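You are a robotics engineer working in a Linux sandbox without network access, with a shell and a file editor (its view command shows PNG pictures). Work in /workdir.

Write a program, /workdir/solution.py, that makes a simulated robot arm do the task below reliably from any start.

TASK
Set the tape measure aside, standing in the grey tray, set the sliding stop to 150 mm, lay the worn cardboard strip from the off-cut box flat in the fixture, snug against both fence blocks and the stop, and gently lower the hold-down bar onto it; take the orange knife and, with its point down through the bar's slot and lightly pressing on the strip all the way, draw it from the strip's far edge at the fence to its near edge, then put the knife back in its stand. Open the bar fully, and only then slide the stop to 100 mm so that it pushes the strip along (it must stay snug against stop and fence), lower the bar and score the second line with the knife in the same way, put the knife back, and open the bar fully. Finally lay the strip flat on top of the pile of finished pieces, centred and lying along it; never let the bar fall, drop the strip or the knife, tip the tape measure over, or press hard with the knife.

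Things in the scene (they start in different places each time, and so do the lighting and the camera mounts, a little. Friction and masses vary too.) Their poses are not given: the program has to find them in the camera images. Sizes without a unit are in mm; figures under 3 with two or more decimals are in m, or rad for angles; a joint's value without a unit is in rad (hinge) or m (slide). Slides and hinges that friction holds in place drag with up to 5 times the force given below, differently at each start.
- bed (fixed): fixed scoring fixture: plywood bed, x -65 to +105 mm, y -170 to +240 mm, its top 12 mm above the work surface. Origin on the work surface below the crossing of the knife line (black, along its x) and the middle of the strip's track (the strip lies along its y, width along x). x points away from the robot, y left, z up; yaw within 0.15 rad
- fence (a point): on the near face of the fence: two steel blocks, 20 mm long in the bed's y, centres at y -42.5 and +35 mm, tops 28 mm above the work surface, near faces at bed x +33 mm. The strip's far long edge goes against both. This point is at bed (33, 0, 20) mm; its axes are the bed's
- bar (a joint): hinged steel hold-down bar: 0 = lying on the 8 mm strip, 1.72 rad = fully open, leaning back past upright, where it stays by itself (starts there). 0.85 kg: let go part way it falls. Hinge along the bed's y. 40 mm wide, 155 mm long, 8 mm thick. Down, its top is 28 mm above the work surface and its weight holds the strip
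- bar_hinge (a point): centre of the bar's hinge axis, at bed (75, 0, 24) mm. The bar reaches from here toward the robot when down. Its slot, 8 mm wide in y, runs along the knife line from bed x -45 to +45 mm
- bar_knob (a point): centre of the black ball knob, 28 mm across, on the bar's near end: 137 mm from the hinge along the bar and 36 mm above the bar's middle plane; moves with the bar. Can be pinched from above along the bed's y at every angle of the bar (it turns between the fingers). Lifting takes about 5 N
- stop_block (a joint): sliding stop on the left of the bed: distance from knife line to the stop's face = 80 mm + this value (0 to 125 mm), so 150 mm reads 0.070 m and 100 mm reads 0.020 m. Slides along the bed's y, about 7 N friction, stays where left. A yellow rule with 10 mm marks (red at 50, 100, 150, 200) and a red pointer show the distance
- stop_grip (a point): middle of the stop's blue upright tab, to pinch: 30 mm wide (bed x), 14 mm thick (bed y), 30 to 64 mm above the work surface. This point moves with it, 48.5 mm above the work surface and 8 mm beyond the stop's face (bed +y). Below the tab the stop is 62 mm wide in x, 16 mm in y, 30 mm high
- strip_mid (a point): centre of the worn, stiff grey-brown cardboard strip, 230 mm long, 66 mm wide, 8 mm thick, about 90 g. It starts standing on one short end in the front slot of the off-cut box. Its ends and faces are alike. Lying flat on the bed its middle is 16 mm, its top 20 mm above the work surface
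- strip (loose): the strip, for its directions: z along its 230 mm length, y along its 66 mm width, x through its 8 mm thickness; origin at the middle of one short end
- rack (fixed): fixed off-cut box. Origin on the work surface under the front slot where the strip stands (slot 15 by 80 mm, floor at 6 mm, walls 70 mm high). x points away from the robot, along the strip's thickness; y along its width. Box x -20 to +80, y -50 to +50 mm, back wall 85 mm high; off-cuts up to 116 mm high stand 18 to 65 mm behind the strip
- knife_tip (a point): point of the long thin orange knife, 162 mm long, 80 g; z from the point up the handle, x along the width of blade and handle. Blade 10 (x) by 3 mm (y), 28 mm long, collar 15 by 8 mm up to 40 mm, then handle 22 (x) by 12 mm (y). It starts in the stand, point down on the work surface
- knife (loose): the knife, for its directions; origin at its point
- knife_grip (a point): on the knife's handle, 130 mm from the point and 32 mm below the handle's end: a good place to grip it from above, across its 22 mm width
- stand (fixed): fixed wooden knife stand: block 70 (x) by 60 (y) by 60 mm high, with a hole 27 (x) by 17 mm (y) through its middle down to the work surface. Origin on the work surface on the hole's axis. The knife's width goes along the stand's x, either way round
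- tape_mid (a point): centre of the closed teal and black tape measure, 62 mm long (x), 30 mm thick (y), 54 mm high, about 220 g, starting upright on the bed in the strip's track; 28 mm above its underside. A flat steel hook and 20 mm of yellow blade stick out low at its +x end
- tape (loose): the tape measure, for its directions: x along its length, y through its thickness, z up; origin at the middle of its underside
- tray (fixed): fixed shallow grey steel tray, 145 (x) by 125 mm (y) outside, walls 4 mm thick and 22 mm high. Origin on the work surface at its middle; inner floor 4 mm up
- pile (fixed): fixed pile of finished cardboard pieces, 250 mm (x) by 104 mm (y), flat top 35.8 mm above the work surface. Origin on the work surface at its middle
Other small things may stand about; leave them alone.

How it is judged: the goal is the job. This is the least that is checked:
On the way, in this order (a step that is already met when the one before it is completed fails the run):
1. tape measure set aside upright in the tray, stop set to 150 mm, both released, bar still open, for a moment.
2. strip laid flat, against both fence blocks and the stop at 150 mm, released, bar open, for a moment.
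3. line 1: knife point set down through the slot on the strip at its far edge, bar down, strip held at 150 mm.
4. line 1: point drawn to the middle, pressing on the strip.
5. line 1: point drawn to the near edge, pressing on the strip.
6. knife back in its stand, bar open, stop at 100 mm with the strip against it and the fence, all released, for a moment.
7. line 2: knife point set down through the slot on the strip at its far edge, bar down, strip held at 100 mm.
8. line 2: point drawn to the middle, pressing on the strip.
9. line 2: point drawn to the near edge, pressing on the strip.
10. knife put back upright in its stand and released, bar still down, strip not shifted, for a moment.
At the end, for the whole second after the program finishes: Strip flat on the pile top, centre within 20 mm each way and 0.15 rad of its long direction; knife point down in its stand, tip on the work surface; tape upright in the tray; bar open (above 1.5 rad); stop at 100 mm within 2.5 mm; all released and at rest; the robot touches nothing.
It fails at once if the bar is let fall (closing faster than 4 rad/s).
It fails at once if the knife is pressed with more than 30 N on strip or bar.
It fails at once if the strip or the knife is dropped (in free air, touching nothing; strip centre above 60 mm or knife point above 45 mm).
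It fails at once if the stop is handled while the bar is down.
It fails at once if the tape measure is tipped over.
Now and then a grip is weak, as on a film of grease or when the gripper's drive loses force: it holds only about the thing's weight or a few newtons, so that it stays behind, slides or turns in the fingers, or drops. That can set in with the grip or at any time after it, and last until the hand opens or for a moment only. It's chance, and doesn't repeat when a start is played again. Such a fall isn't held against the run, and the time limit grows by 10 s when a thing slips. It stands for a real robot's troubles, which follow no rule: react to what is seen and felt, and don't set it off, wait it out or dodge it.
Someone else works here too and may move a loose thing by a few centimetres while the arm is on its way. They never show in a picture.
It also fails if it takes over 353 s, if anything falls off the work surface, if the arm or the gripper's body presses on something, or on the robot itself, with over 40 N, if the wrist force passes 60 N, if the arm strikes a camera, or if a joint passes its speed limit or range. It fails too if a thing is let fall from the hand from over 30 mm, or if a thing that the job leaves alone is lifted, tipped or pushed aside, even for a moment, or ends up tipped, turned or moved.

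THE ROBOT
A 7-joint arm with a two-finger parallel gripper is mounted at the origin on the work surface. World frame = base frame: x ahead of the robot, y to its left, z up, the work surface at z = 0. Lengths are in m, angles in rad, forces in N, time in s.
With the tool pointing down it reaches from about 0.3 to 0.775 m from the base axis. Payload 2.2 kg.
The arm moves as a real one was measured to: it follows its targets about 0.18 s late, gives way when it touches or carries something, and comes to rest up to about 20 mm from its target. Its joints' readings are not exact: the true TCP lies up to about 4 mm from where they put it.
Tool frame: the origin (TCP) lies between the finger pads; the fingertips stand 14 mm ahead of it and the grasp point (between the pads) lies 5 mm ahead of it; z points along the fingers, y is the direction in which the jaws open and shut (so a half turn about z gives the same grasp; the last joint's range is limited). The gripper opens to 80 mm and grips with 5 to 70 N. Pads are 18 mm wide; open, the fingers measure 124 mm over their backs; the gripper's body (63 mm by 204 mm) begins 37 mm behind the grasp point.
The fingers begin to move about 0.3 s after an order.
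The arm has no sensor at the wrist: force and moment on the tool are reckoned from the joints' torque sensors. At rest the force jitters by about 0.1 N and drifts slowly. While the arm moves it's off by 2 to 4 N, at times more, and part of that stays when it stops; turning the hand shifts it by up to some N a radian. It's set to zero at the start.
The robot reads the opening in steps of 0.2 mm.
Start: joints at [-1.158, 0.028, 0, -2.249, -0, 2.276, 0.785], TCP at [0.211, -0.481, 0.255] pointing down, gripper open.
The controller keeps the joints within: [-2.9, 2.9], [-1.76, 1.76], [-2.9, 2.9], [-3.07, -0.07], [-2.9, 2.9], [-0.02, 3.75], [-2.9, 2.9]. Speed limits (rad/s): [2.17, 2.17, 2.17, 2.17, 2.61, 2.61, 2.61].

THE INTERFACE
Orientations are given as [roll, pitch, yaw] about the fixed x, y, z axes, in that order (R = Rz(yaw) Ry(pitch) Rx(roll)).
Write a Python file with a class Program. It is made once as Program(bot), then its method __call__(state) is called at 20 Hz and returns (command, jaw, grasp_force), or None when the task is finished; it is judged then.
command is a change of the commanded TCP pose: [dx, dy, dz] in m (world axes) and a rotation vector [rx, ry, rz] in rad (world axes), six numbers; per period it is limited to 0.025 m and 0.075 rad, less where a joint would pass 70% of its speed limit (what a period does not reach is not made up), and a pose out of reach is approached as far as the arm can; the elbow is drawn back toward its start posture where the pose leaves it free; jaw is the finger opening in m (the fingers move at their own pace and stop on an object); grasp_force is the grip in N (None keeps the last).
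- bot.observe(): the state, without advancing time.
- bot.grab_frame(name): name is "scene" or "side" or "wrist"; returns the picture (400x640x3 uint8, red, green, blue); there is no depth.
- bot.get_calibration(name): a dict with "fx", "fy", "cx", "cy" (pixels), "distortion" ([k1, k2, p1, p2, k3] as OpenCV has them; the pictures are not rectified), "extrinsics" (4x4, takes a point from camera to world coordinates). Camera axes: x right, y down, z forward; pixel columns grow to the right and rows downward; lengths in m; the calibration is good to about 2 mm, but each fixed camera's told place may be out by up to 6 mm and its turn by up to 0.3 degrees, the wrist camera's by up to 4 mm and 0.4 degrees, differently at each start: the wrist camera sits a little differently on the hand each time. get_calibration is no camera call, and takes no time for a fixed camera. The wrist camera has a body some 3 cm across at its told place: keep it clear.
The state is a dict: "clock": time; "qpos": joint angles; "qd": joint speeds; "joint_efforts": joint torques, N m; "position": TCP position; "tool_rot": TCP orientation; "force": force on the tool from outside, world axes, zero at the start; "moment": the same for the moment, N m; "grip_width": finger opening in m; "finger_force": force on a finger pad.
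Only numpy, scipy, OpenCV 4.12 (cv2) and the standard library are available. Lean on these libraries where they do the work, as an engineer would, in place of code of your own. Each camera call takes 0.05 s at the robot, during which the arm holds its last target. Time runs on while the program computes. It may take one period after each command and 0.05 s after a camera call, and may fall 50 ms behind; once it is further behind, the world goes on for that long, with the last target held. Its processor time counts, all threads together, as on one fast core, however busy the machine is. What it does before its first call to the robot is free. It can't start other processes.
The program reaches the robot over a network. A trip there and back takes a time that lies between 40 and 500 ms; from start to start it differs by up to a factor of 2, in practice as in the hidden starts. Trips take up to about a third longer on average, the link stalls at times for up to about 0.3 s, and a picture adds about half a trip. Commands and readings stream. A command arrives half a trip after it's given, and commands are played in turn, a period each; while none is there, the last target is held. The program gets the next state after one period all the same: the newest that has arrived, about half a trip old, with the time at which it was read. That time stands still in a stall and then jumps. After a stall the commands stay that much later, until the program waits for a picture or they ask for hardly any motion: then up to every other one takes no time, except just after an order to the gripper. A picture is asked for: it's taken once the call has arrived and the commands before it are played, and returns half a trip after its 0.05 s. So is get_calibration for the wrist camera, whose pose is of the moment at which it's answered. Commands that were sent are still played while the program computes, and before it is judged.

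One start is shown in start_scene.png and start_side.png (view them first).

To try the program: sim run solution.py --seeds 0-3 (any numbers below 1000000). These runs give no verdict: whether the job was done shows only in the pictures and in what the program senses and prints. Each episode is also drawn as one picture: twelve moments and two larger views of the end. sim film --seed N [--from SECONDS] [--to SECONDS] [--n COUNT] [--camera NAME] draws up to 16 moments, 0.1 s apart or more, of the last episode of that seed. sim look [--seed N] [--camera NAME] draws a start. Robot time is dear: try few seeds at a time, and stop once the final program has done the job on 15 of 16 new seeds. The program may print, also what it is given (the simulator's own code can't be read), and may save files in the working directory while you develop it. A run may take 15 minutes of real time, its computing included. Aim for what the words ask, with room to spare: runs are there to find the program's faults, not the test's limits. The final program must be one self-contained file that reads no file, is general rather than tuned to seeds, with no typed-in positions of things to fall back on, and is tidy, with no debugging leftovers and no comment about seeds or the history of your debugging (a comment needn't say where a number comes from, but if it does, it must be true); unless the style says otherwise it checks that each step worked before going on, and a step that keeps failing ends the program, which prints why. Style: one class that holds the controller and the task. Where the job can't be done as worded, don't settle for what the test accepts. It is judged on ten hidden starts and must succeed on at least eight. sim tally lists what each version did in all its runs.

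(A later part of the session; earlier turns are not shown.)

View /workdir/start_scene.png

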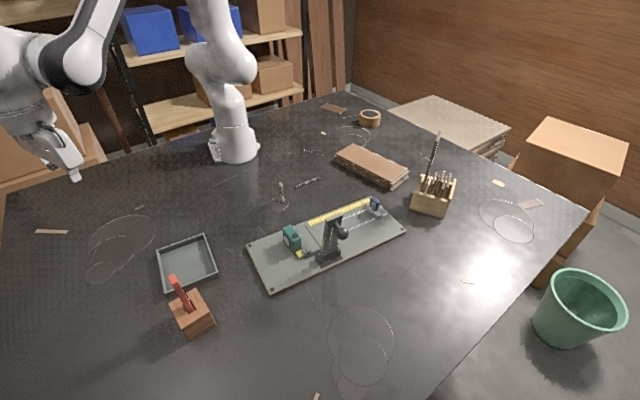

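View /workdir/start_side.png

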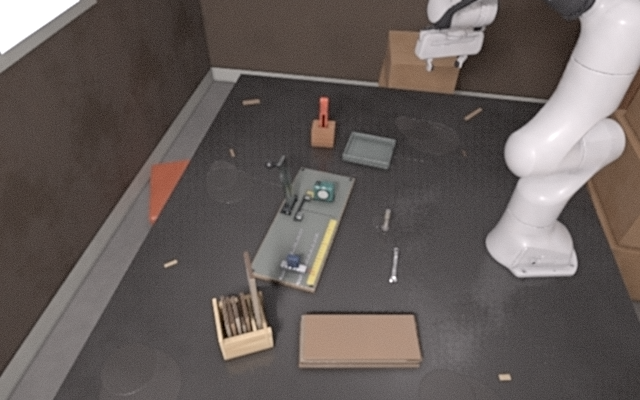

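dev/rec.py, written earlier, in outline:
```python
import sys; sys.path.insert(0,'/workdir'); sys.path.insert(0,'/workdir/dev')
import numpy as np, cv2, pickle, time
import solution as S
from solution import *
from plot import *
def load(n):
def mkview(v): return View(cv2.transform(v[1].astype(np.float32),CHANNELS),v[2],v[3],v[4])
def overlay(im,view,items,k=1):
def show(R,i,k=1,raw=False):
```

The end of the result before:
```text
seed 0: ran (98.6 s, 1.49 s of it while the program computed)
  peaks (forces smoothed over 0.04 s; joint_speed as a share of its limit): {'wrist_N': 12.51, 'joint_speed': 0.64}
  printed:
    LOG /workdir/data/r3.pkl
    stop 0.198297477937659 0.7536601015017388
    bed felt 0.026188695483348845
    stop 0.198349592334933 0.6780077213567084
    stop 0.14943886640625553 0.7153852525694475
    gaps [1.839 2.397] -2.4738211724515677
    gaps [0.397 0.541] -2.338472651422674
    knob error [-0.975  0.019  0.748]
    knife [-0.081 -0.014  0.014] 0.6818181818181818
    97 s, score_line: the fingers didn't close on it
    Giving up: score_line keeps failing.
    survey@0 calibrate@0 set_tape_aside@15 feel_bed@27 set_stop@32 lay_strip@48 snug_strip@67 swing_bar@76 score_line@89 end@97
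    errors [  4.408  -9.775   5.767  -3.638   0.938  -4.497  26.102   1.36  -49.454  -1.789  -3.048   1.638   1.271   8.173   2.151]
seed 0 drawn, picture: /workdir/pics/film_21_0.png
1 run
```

```bash
cd /workdir; python3 dev/rec.py 3 m 52 76; python3 dev/rec.py 3 11:23
```

View /workdir/pics/a.png

View /workdir/pics/b.png

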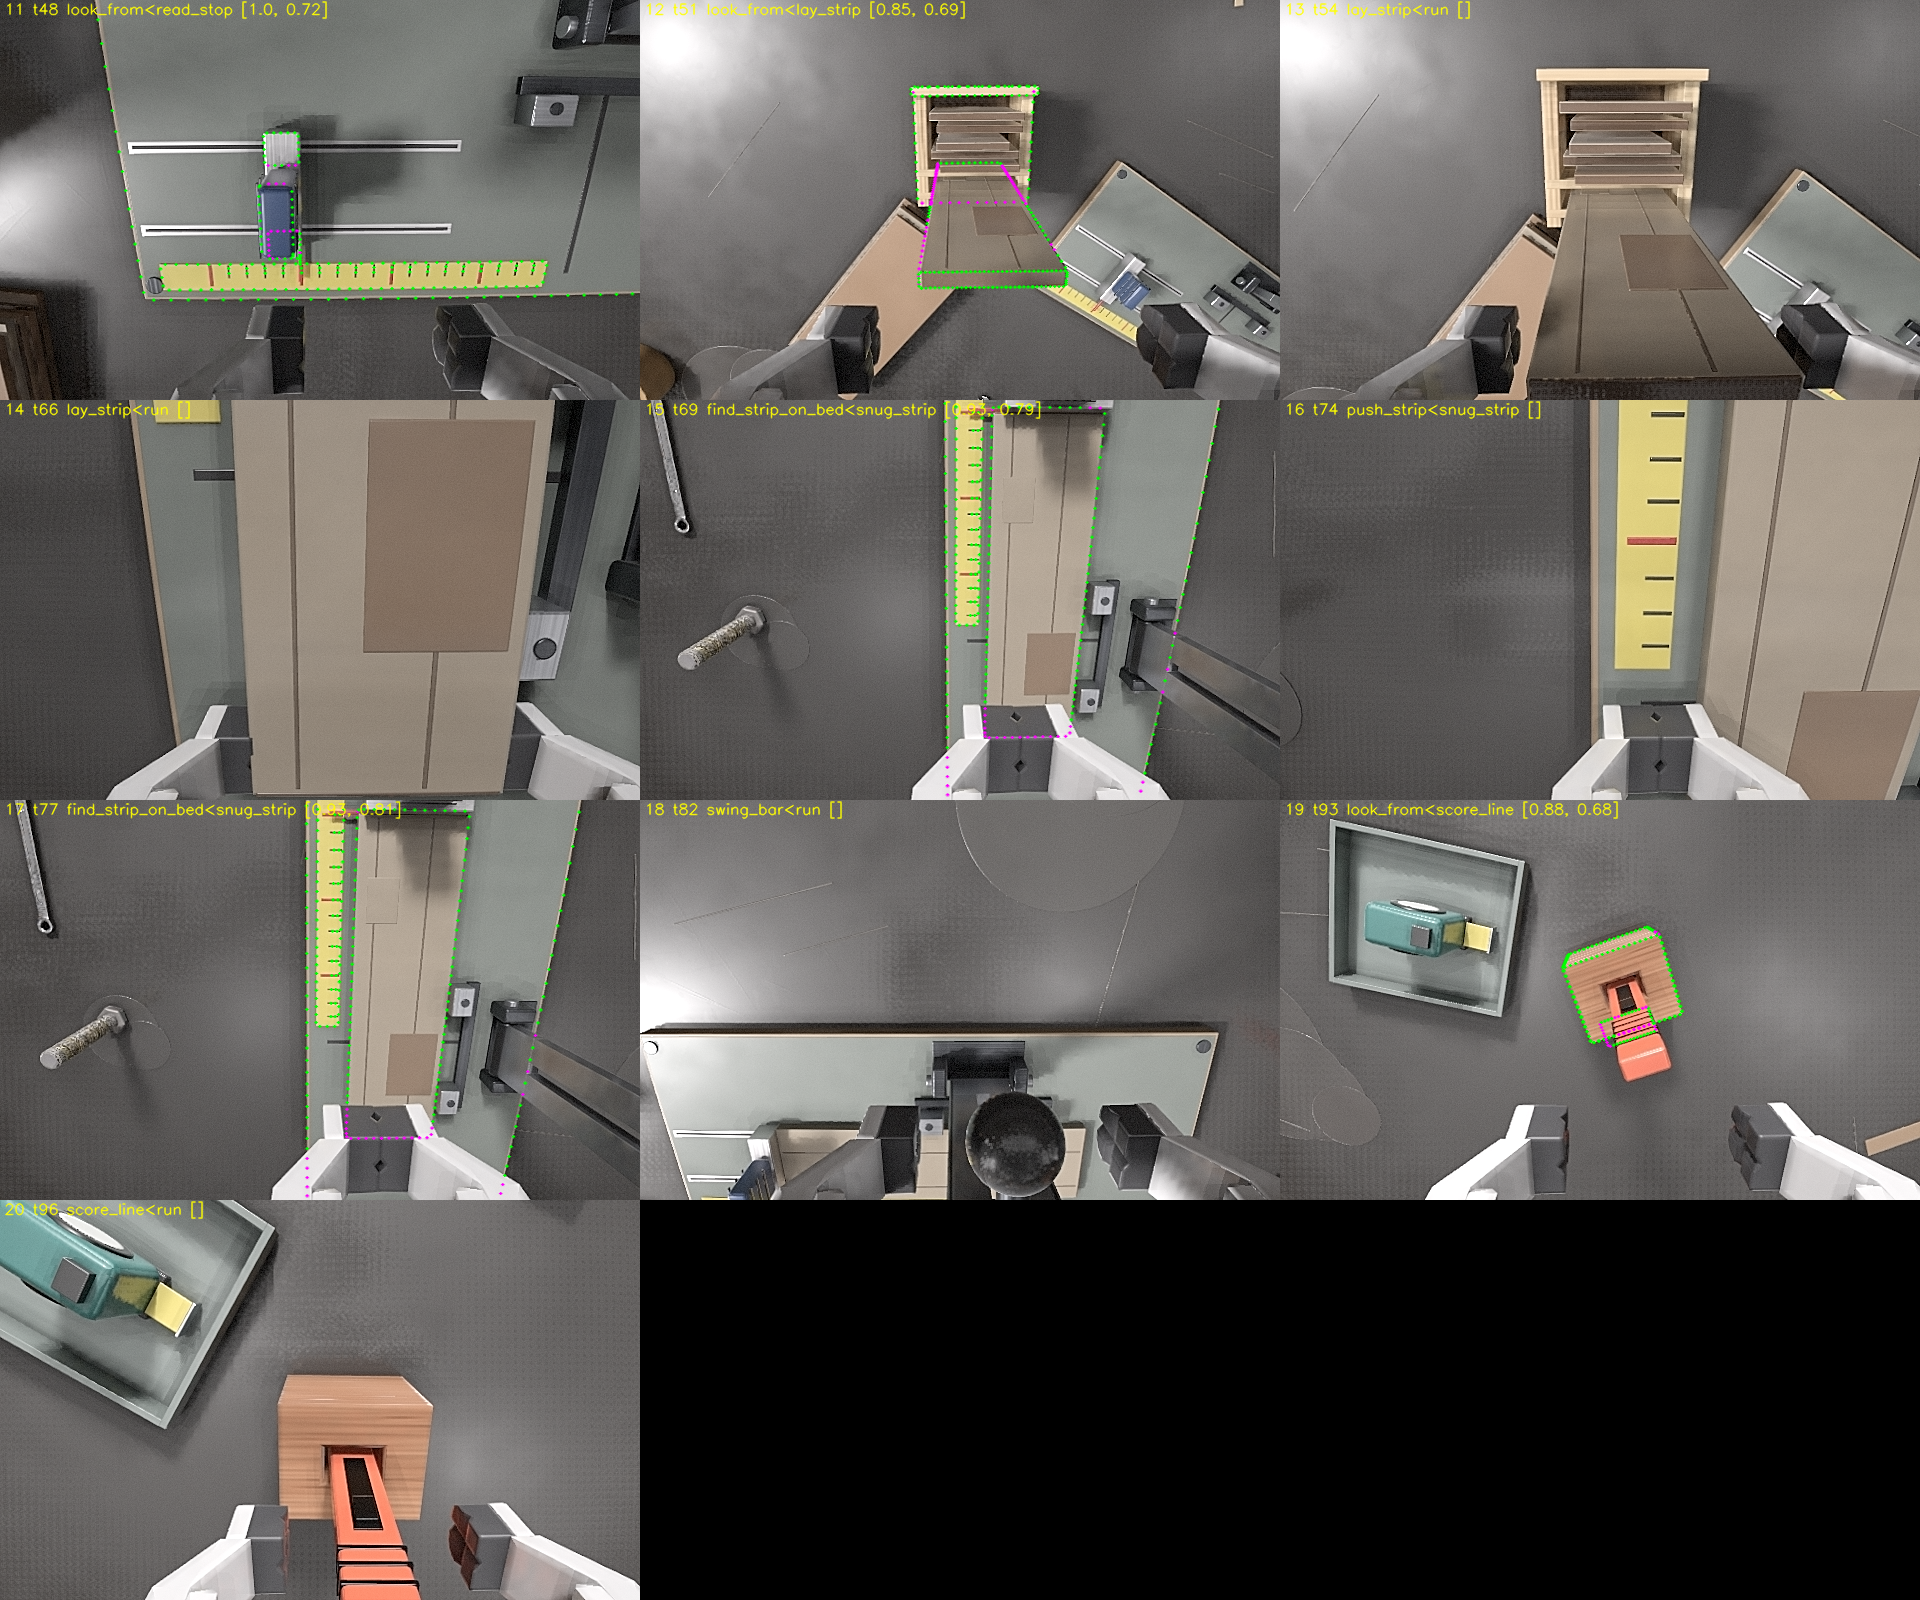

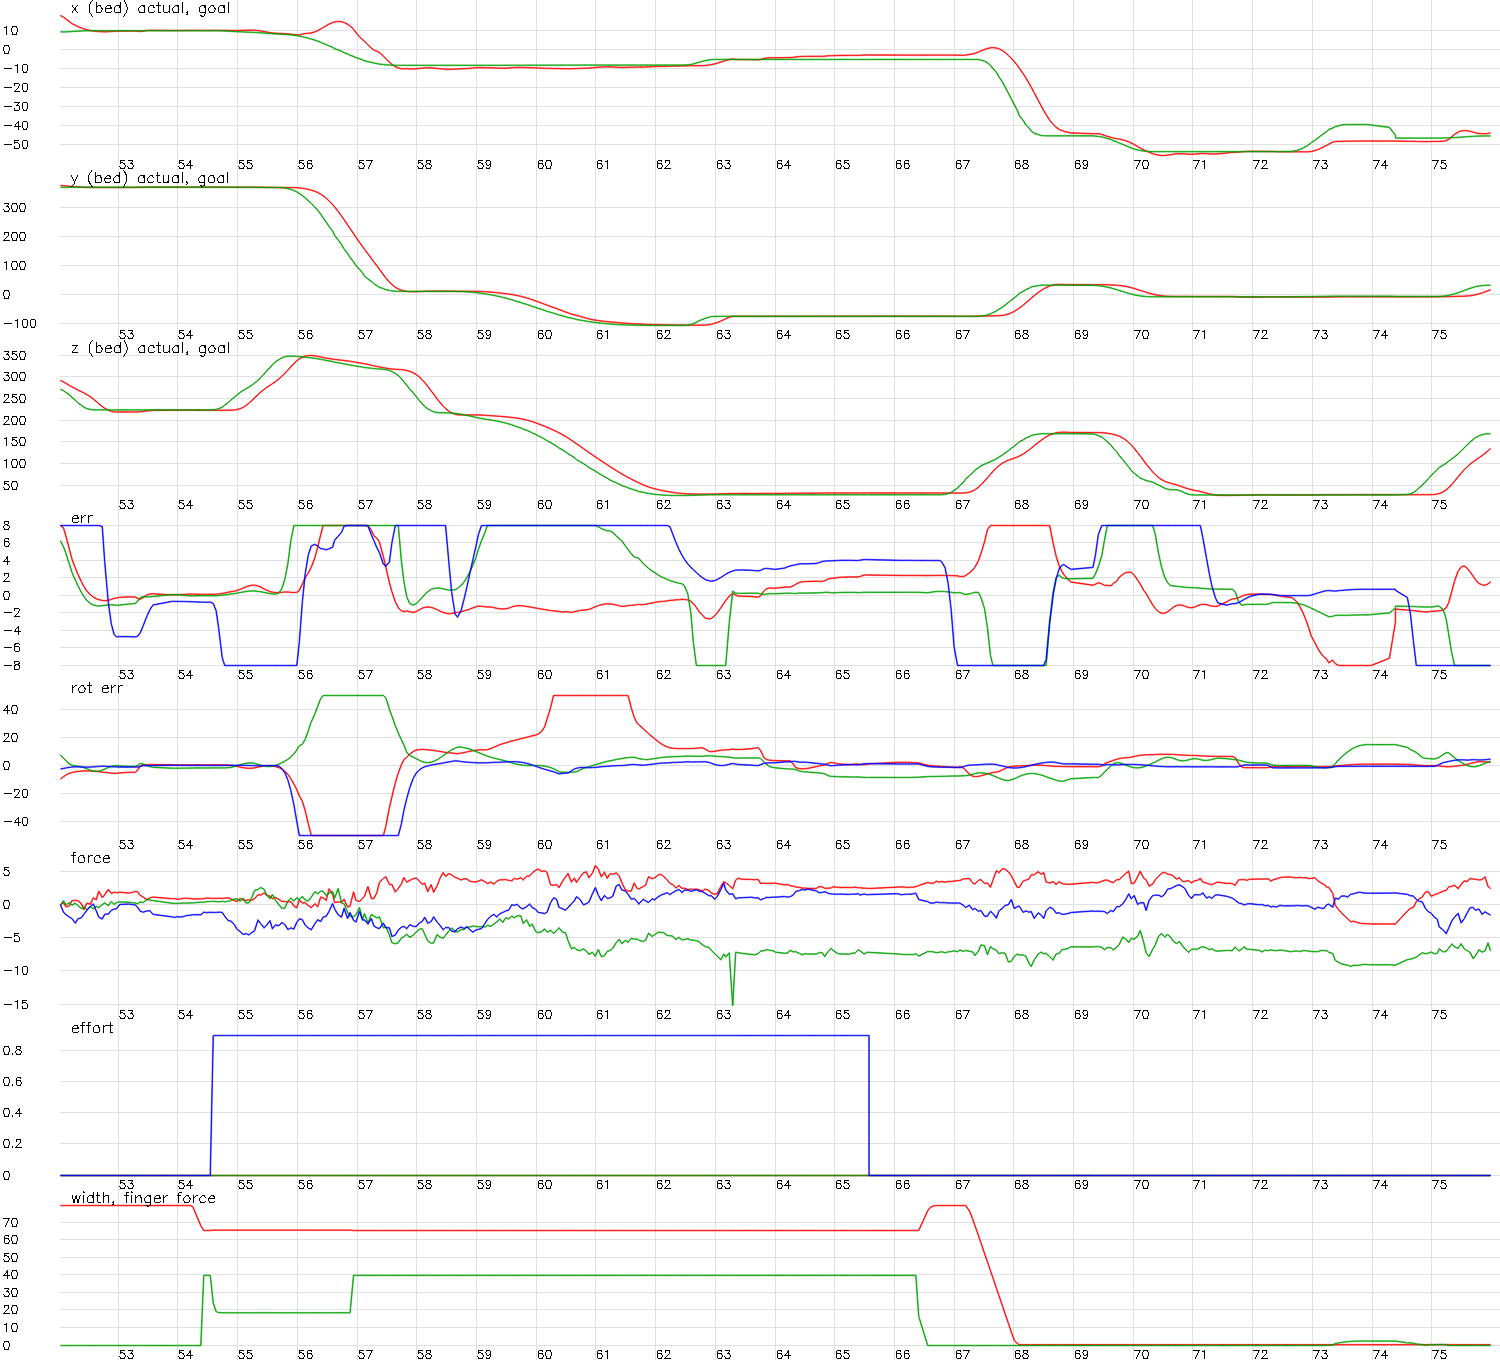

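```bash
cd /workdir; python3 - <<'E'
import sys; sys.path.insert(0,'/workdir/dev')
from rec import *
R=load(3); last=None; prev=None
for x in R['tick']:
    if 'settle' in x[7] and (x[4]!=last).any():
        T,J,K=kinematics(x[0]['qpos']+x[5]); e=twist(T,x[1])
        print(round(x[0]['clock'],1),x[7][0],'err',np.round(e*1e3,1),'short',np.round(np.linalg.pinv(J)@e*1e3,1),'dtrim',np.round(np.linalg.pinv(J)@(x[4]-last)*1e3,1))
    last=x[4]
E
python3 dev/rec.py 3 m 76 90
```

View /workdir/pics/b.png

```text
18.3 set_tape_aside err [ 0.8  0.   4.   2.  -2.7 -1.8] short [-2.2 -8.8  2.2 -1.3  3.  -5.3 -1.3] dtrim [-2.2 -0.   2.3  0.   3.  -0.1 -1.4]
36.9 set_stop err [ 0.8  1.6  3.5  9.4  0.6 -2.5] short [-7.6 -5.8  8.8  1.  10.3 -4.6 -6.8] dtrim [-6.6 -0.1  7.6  0.   8.9 -0.1 -5.9]
37.4 set_stop err [-0.   0.8  0.9  4.   2.7  0.6] short [-3.9 -1.1  4.7  1.4  4.8 -3.9 -4.8] dtrim [-3.3 -0.1  4.  -0.   4.  -3.3 -4.1]
37.9 set_stop err [ 0.9  0.6  0.6 -0.8 -2.4  2.1] short [ 1.7  0.2 -0.9  2.1 -2.   0.1  0.6] dtrim [ 0.9  0.  -0.3  1.8 -0.5  0.1  0.8]
38.5 set_stop err [ 0.5 -0.9  0.  -0.8 -0.7 -0.6] short [-0.3  0.2 -1.2  0.4 -0.8  0.2 -0. ] dtrim [-0.   0.1 -1.2  0.3 -0.6  0.1  0.7]
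53.0 lay_strip err [0.3 1.1 4.7 5.3 0.3 1.1] short [-1.9 -4.8  2.5  4.7  5.1 -7.  -3.9] dtrim [-1.5 -0.   2.  -0.   4.1  0.  -3.2]
63.4 lay_strip err [  0.1  -0.3  -2.9 -11.5  -5.3  -0.5] short [11.   6.9 -9.  -2.7 -8.  17.  10.9] dtrim [ 9.2 -0.4 -7.3 -2.2 -6.4 14.4  9. ]
64.0 lay_strip err [-0.8 -0.2 -3.  -3.5  1.7 -1.9] short [ 3.8  6.5 -3.5 -0.  -2.4  5.4  4.9] dtrim [ 2.8 -0.1 -2.4  0.1 -1.3  4.1  3.9]
64.5 lay_strip err [-1.6 -0.2 -3.6  2.1  4.7 -2.2] short [-2.5  7.1  1.7  0.5  2.4  1.5 -1. ] dtrim [-1.1  0.1  0.8  0.   0.8  1.  -1.2]
65.1 lay_strip err [-2.1 -0.2 -4.  -1.   8.1 -0.3] short [ 1.8  7.7 -2.4  0.9 -2.1 -1.   2. ] dtrim [ 0.8 -0.  -1.1  0.8 -0.8 -0.   1. ]
71.4 snug_strip err [ 1.2 -0.8  0.8 -6.5 -5.2  1. ] short [ 8.3 -0.9 -8.5 -0.2 -7.3  4.9  6.7] dtrim [ 7.1 -0.1 -7.3  0.  -6.3  4.1  5.7]
72.0 snug_strip err [-0.1  1.   0.1  1.6 -2.  -0.4] short [-0.8 -0.8  2.5 -1.9  2.1  3.  -0.2] dtrim [-0.1 -0.1  1.7 -1.3  0.7  2.6 -0.7]
80.8 swing_bar err [ 1.5  0.8 -1.6  2.7 -2.1 -0.6] short [-1.   5.7  1.9  4.8  3.2  2.8 -0.6] dtrim [ 0.1 -4.3  0.3  0.   0.3 -0.  -0.3]
81.6 swing_bar err [-1.1 -0.1 -1.9 -1.8  5.5 -1.1] short [ 1.2  2.3 -1.2 -0.5 -1.9 -2.7  2.4] dtrim [ 0.6  0.  -0.7 -0.  -0.7 -2.   1.9]
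94.7 score_line err [  2.   -0.6   4.2   0.9 -13.4   2.5] short [-5.1 -6.2  5.  -0.9  6.9  5.5 -8.2] dtrim [-4.3 -0.1  4.3 -0.7  5.9  4.6 -7. ]
95.3 score_line err [ 0.5 -0.9  1.  -3.6 -4.  -0.1] short [-0.  -1.5 -0.6 -0.8 -0.7  4.7  0.1] dtrim [-0.  -0.7 -0.5 -0.7 -0.6  4.   0.1]
```

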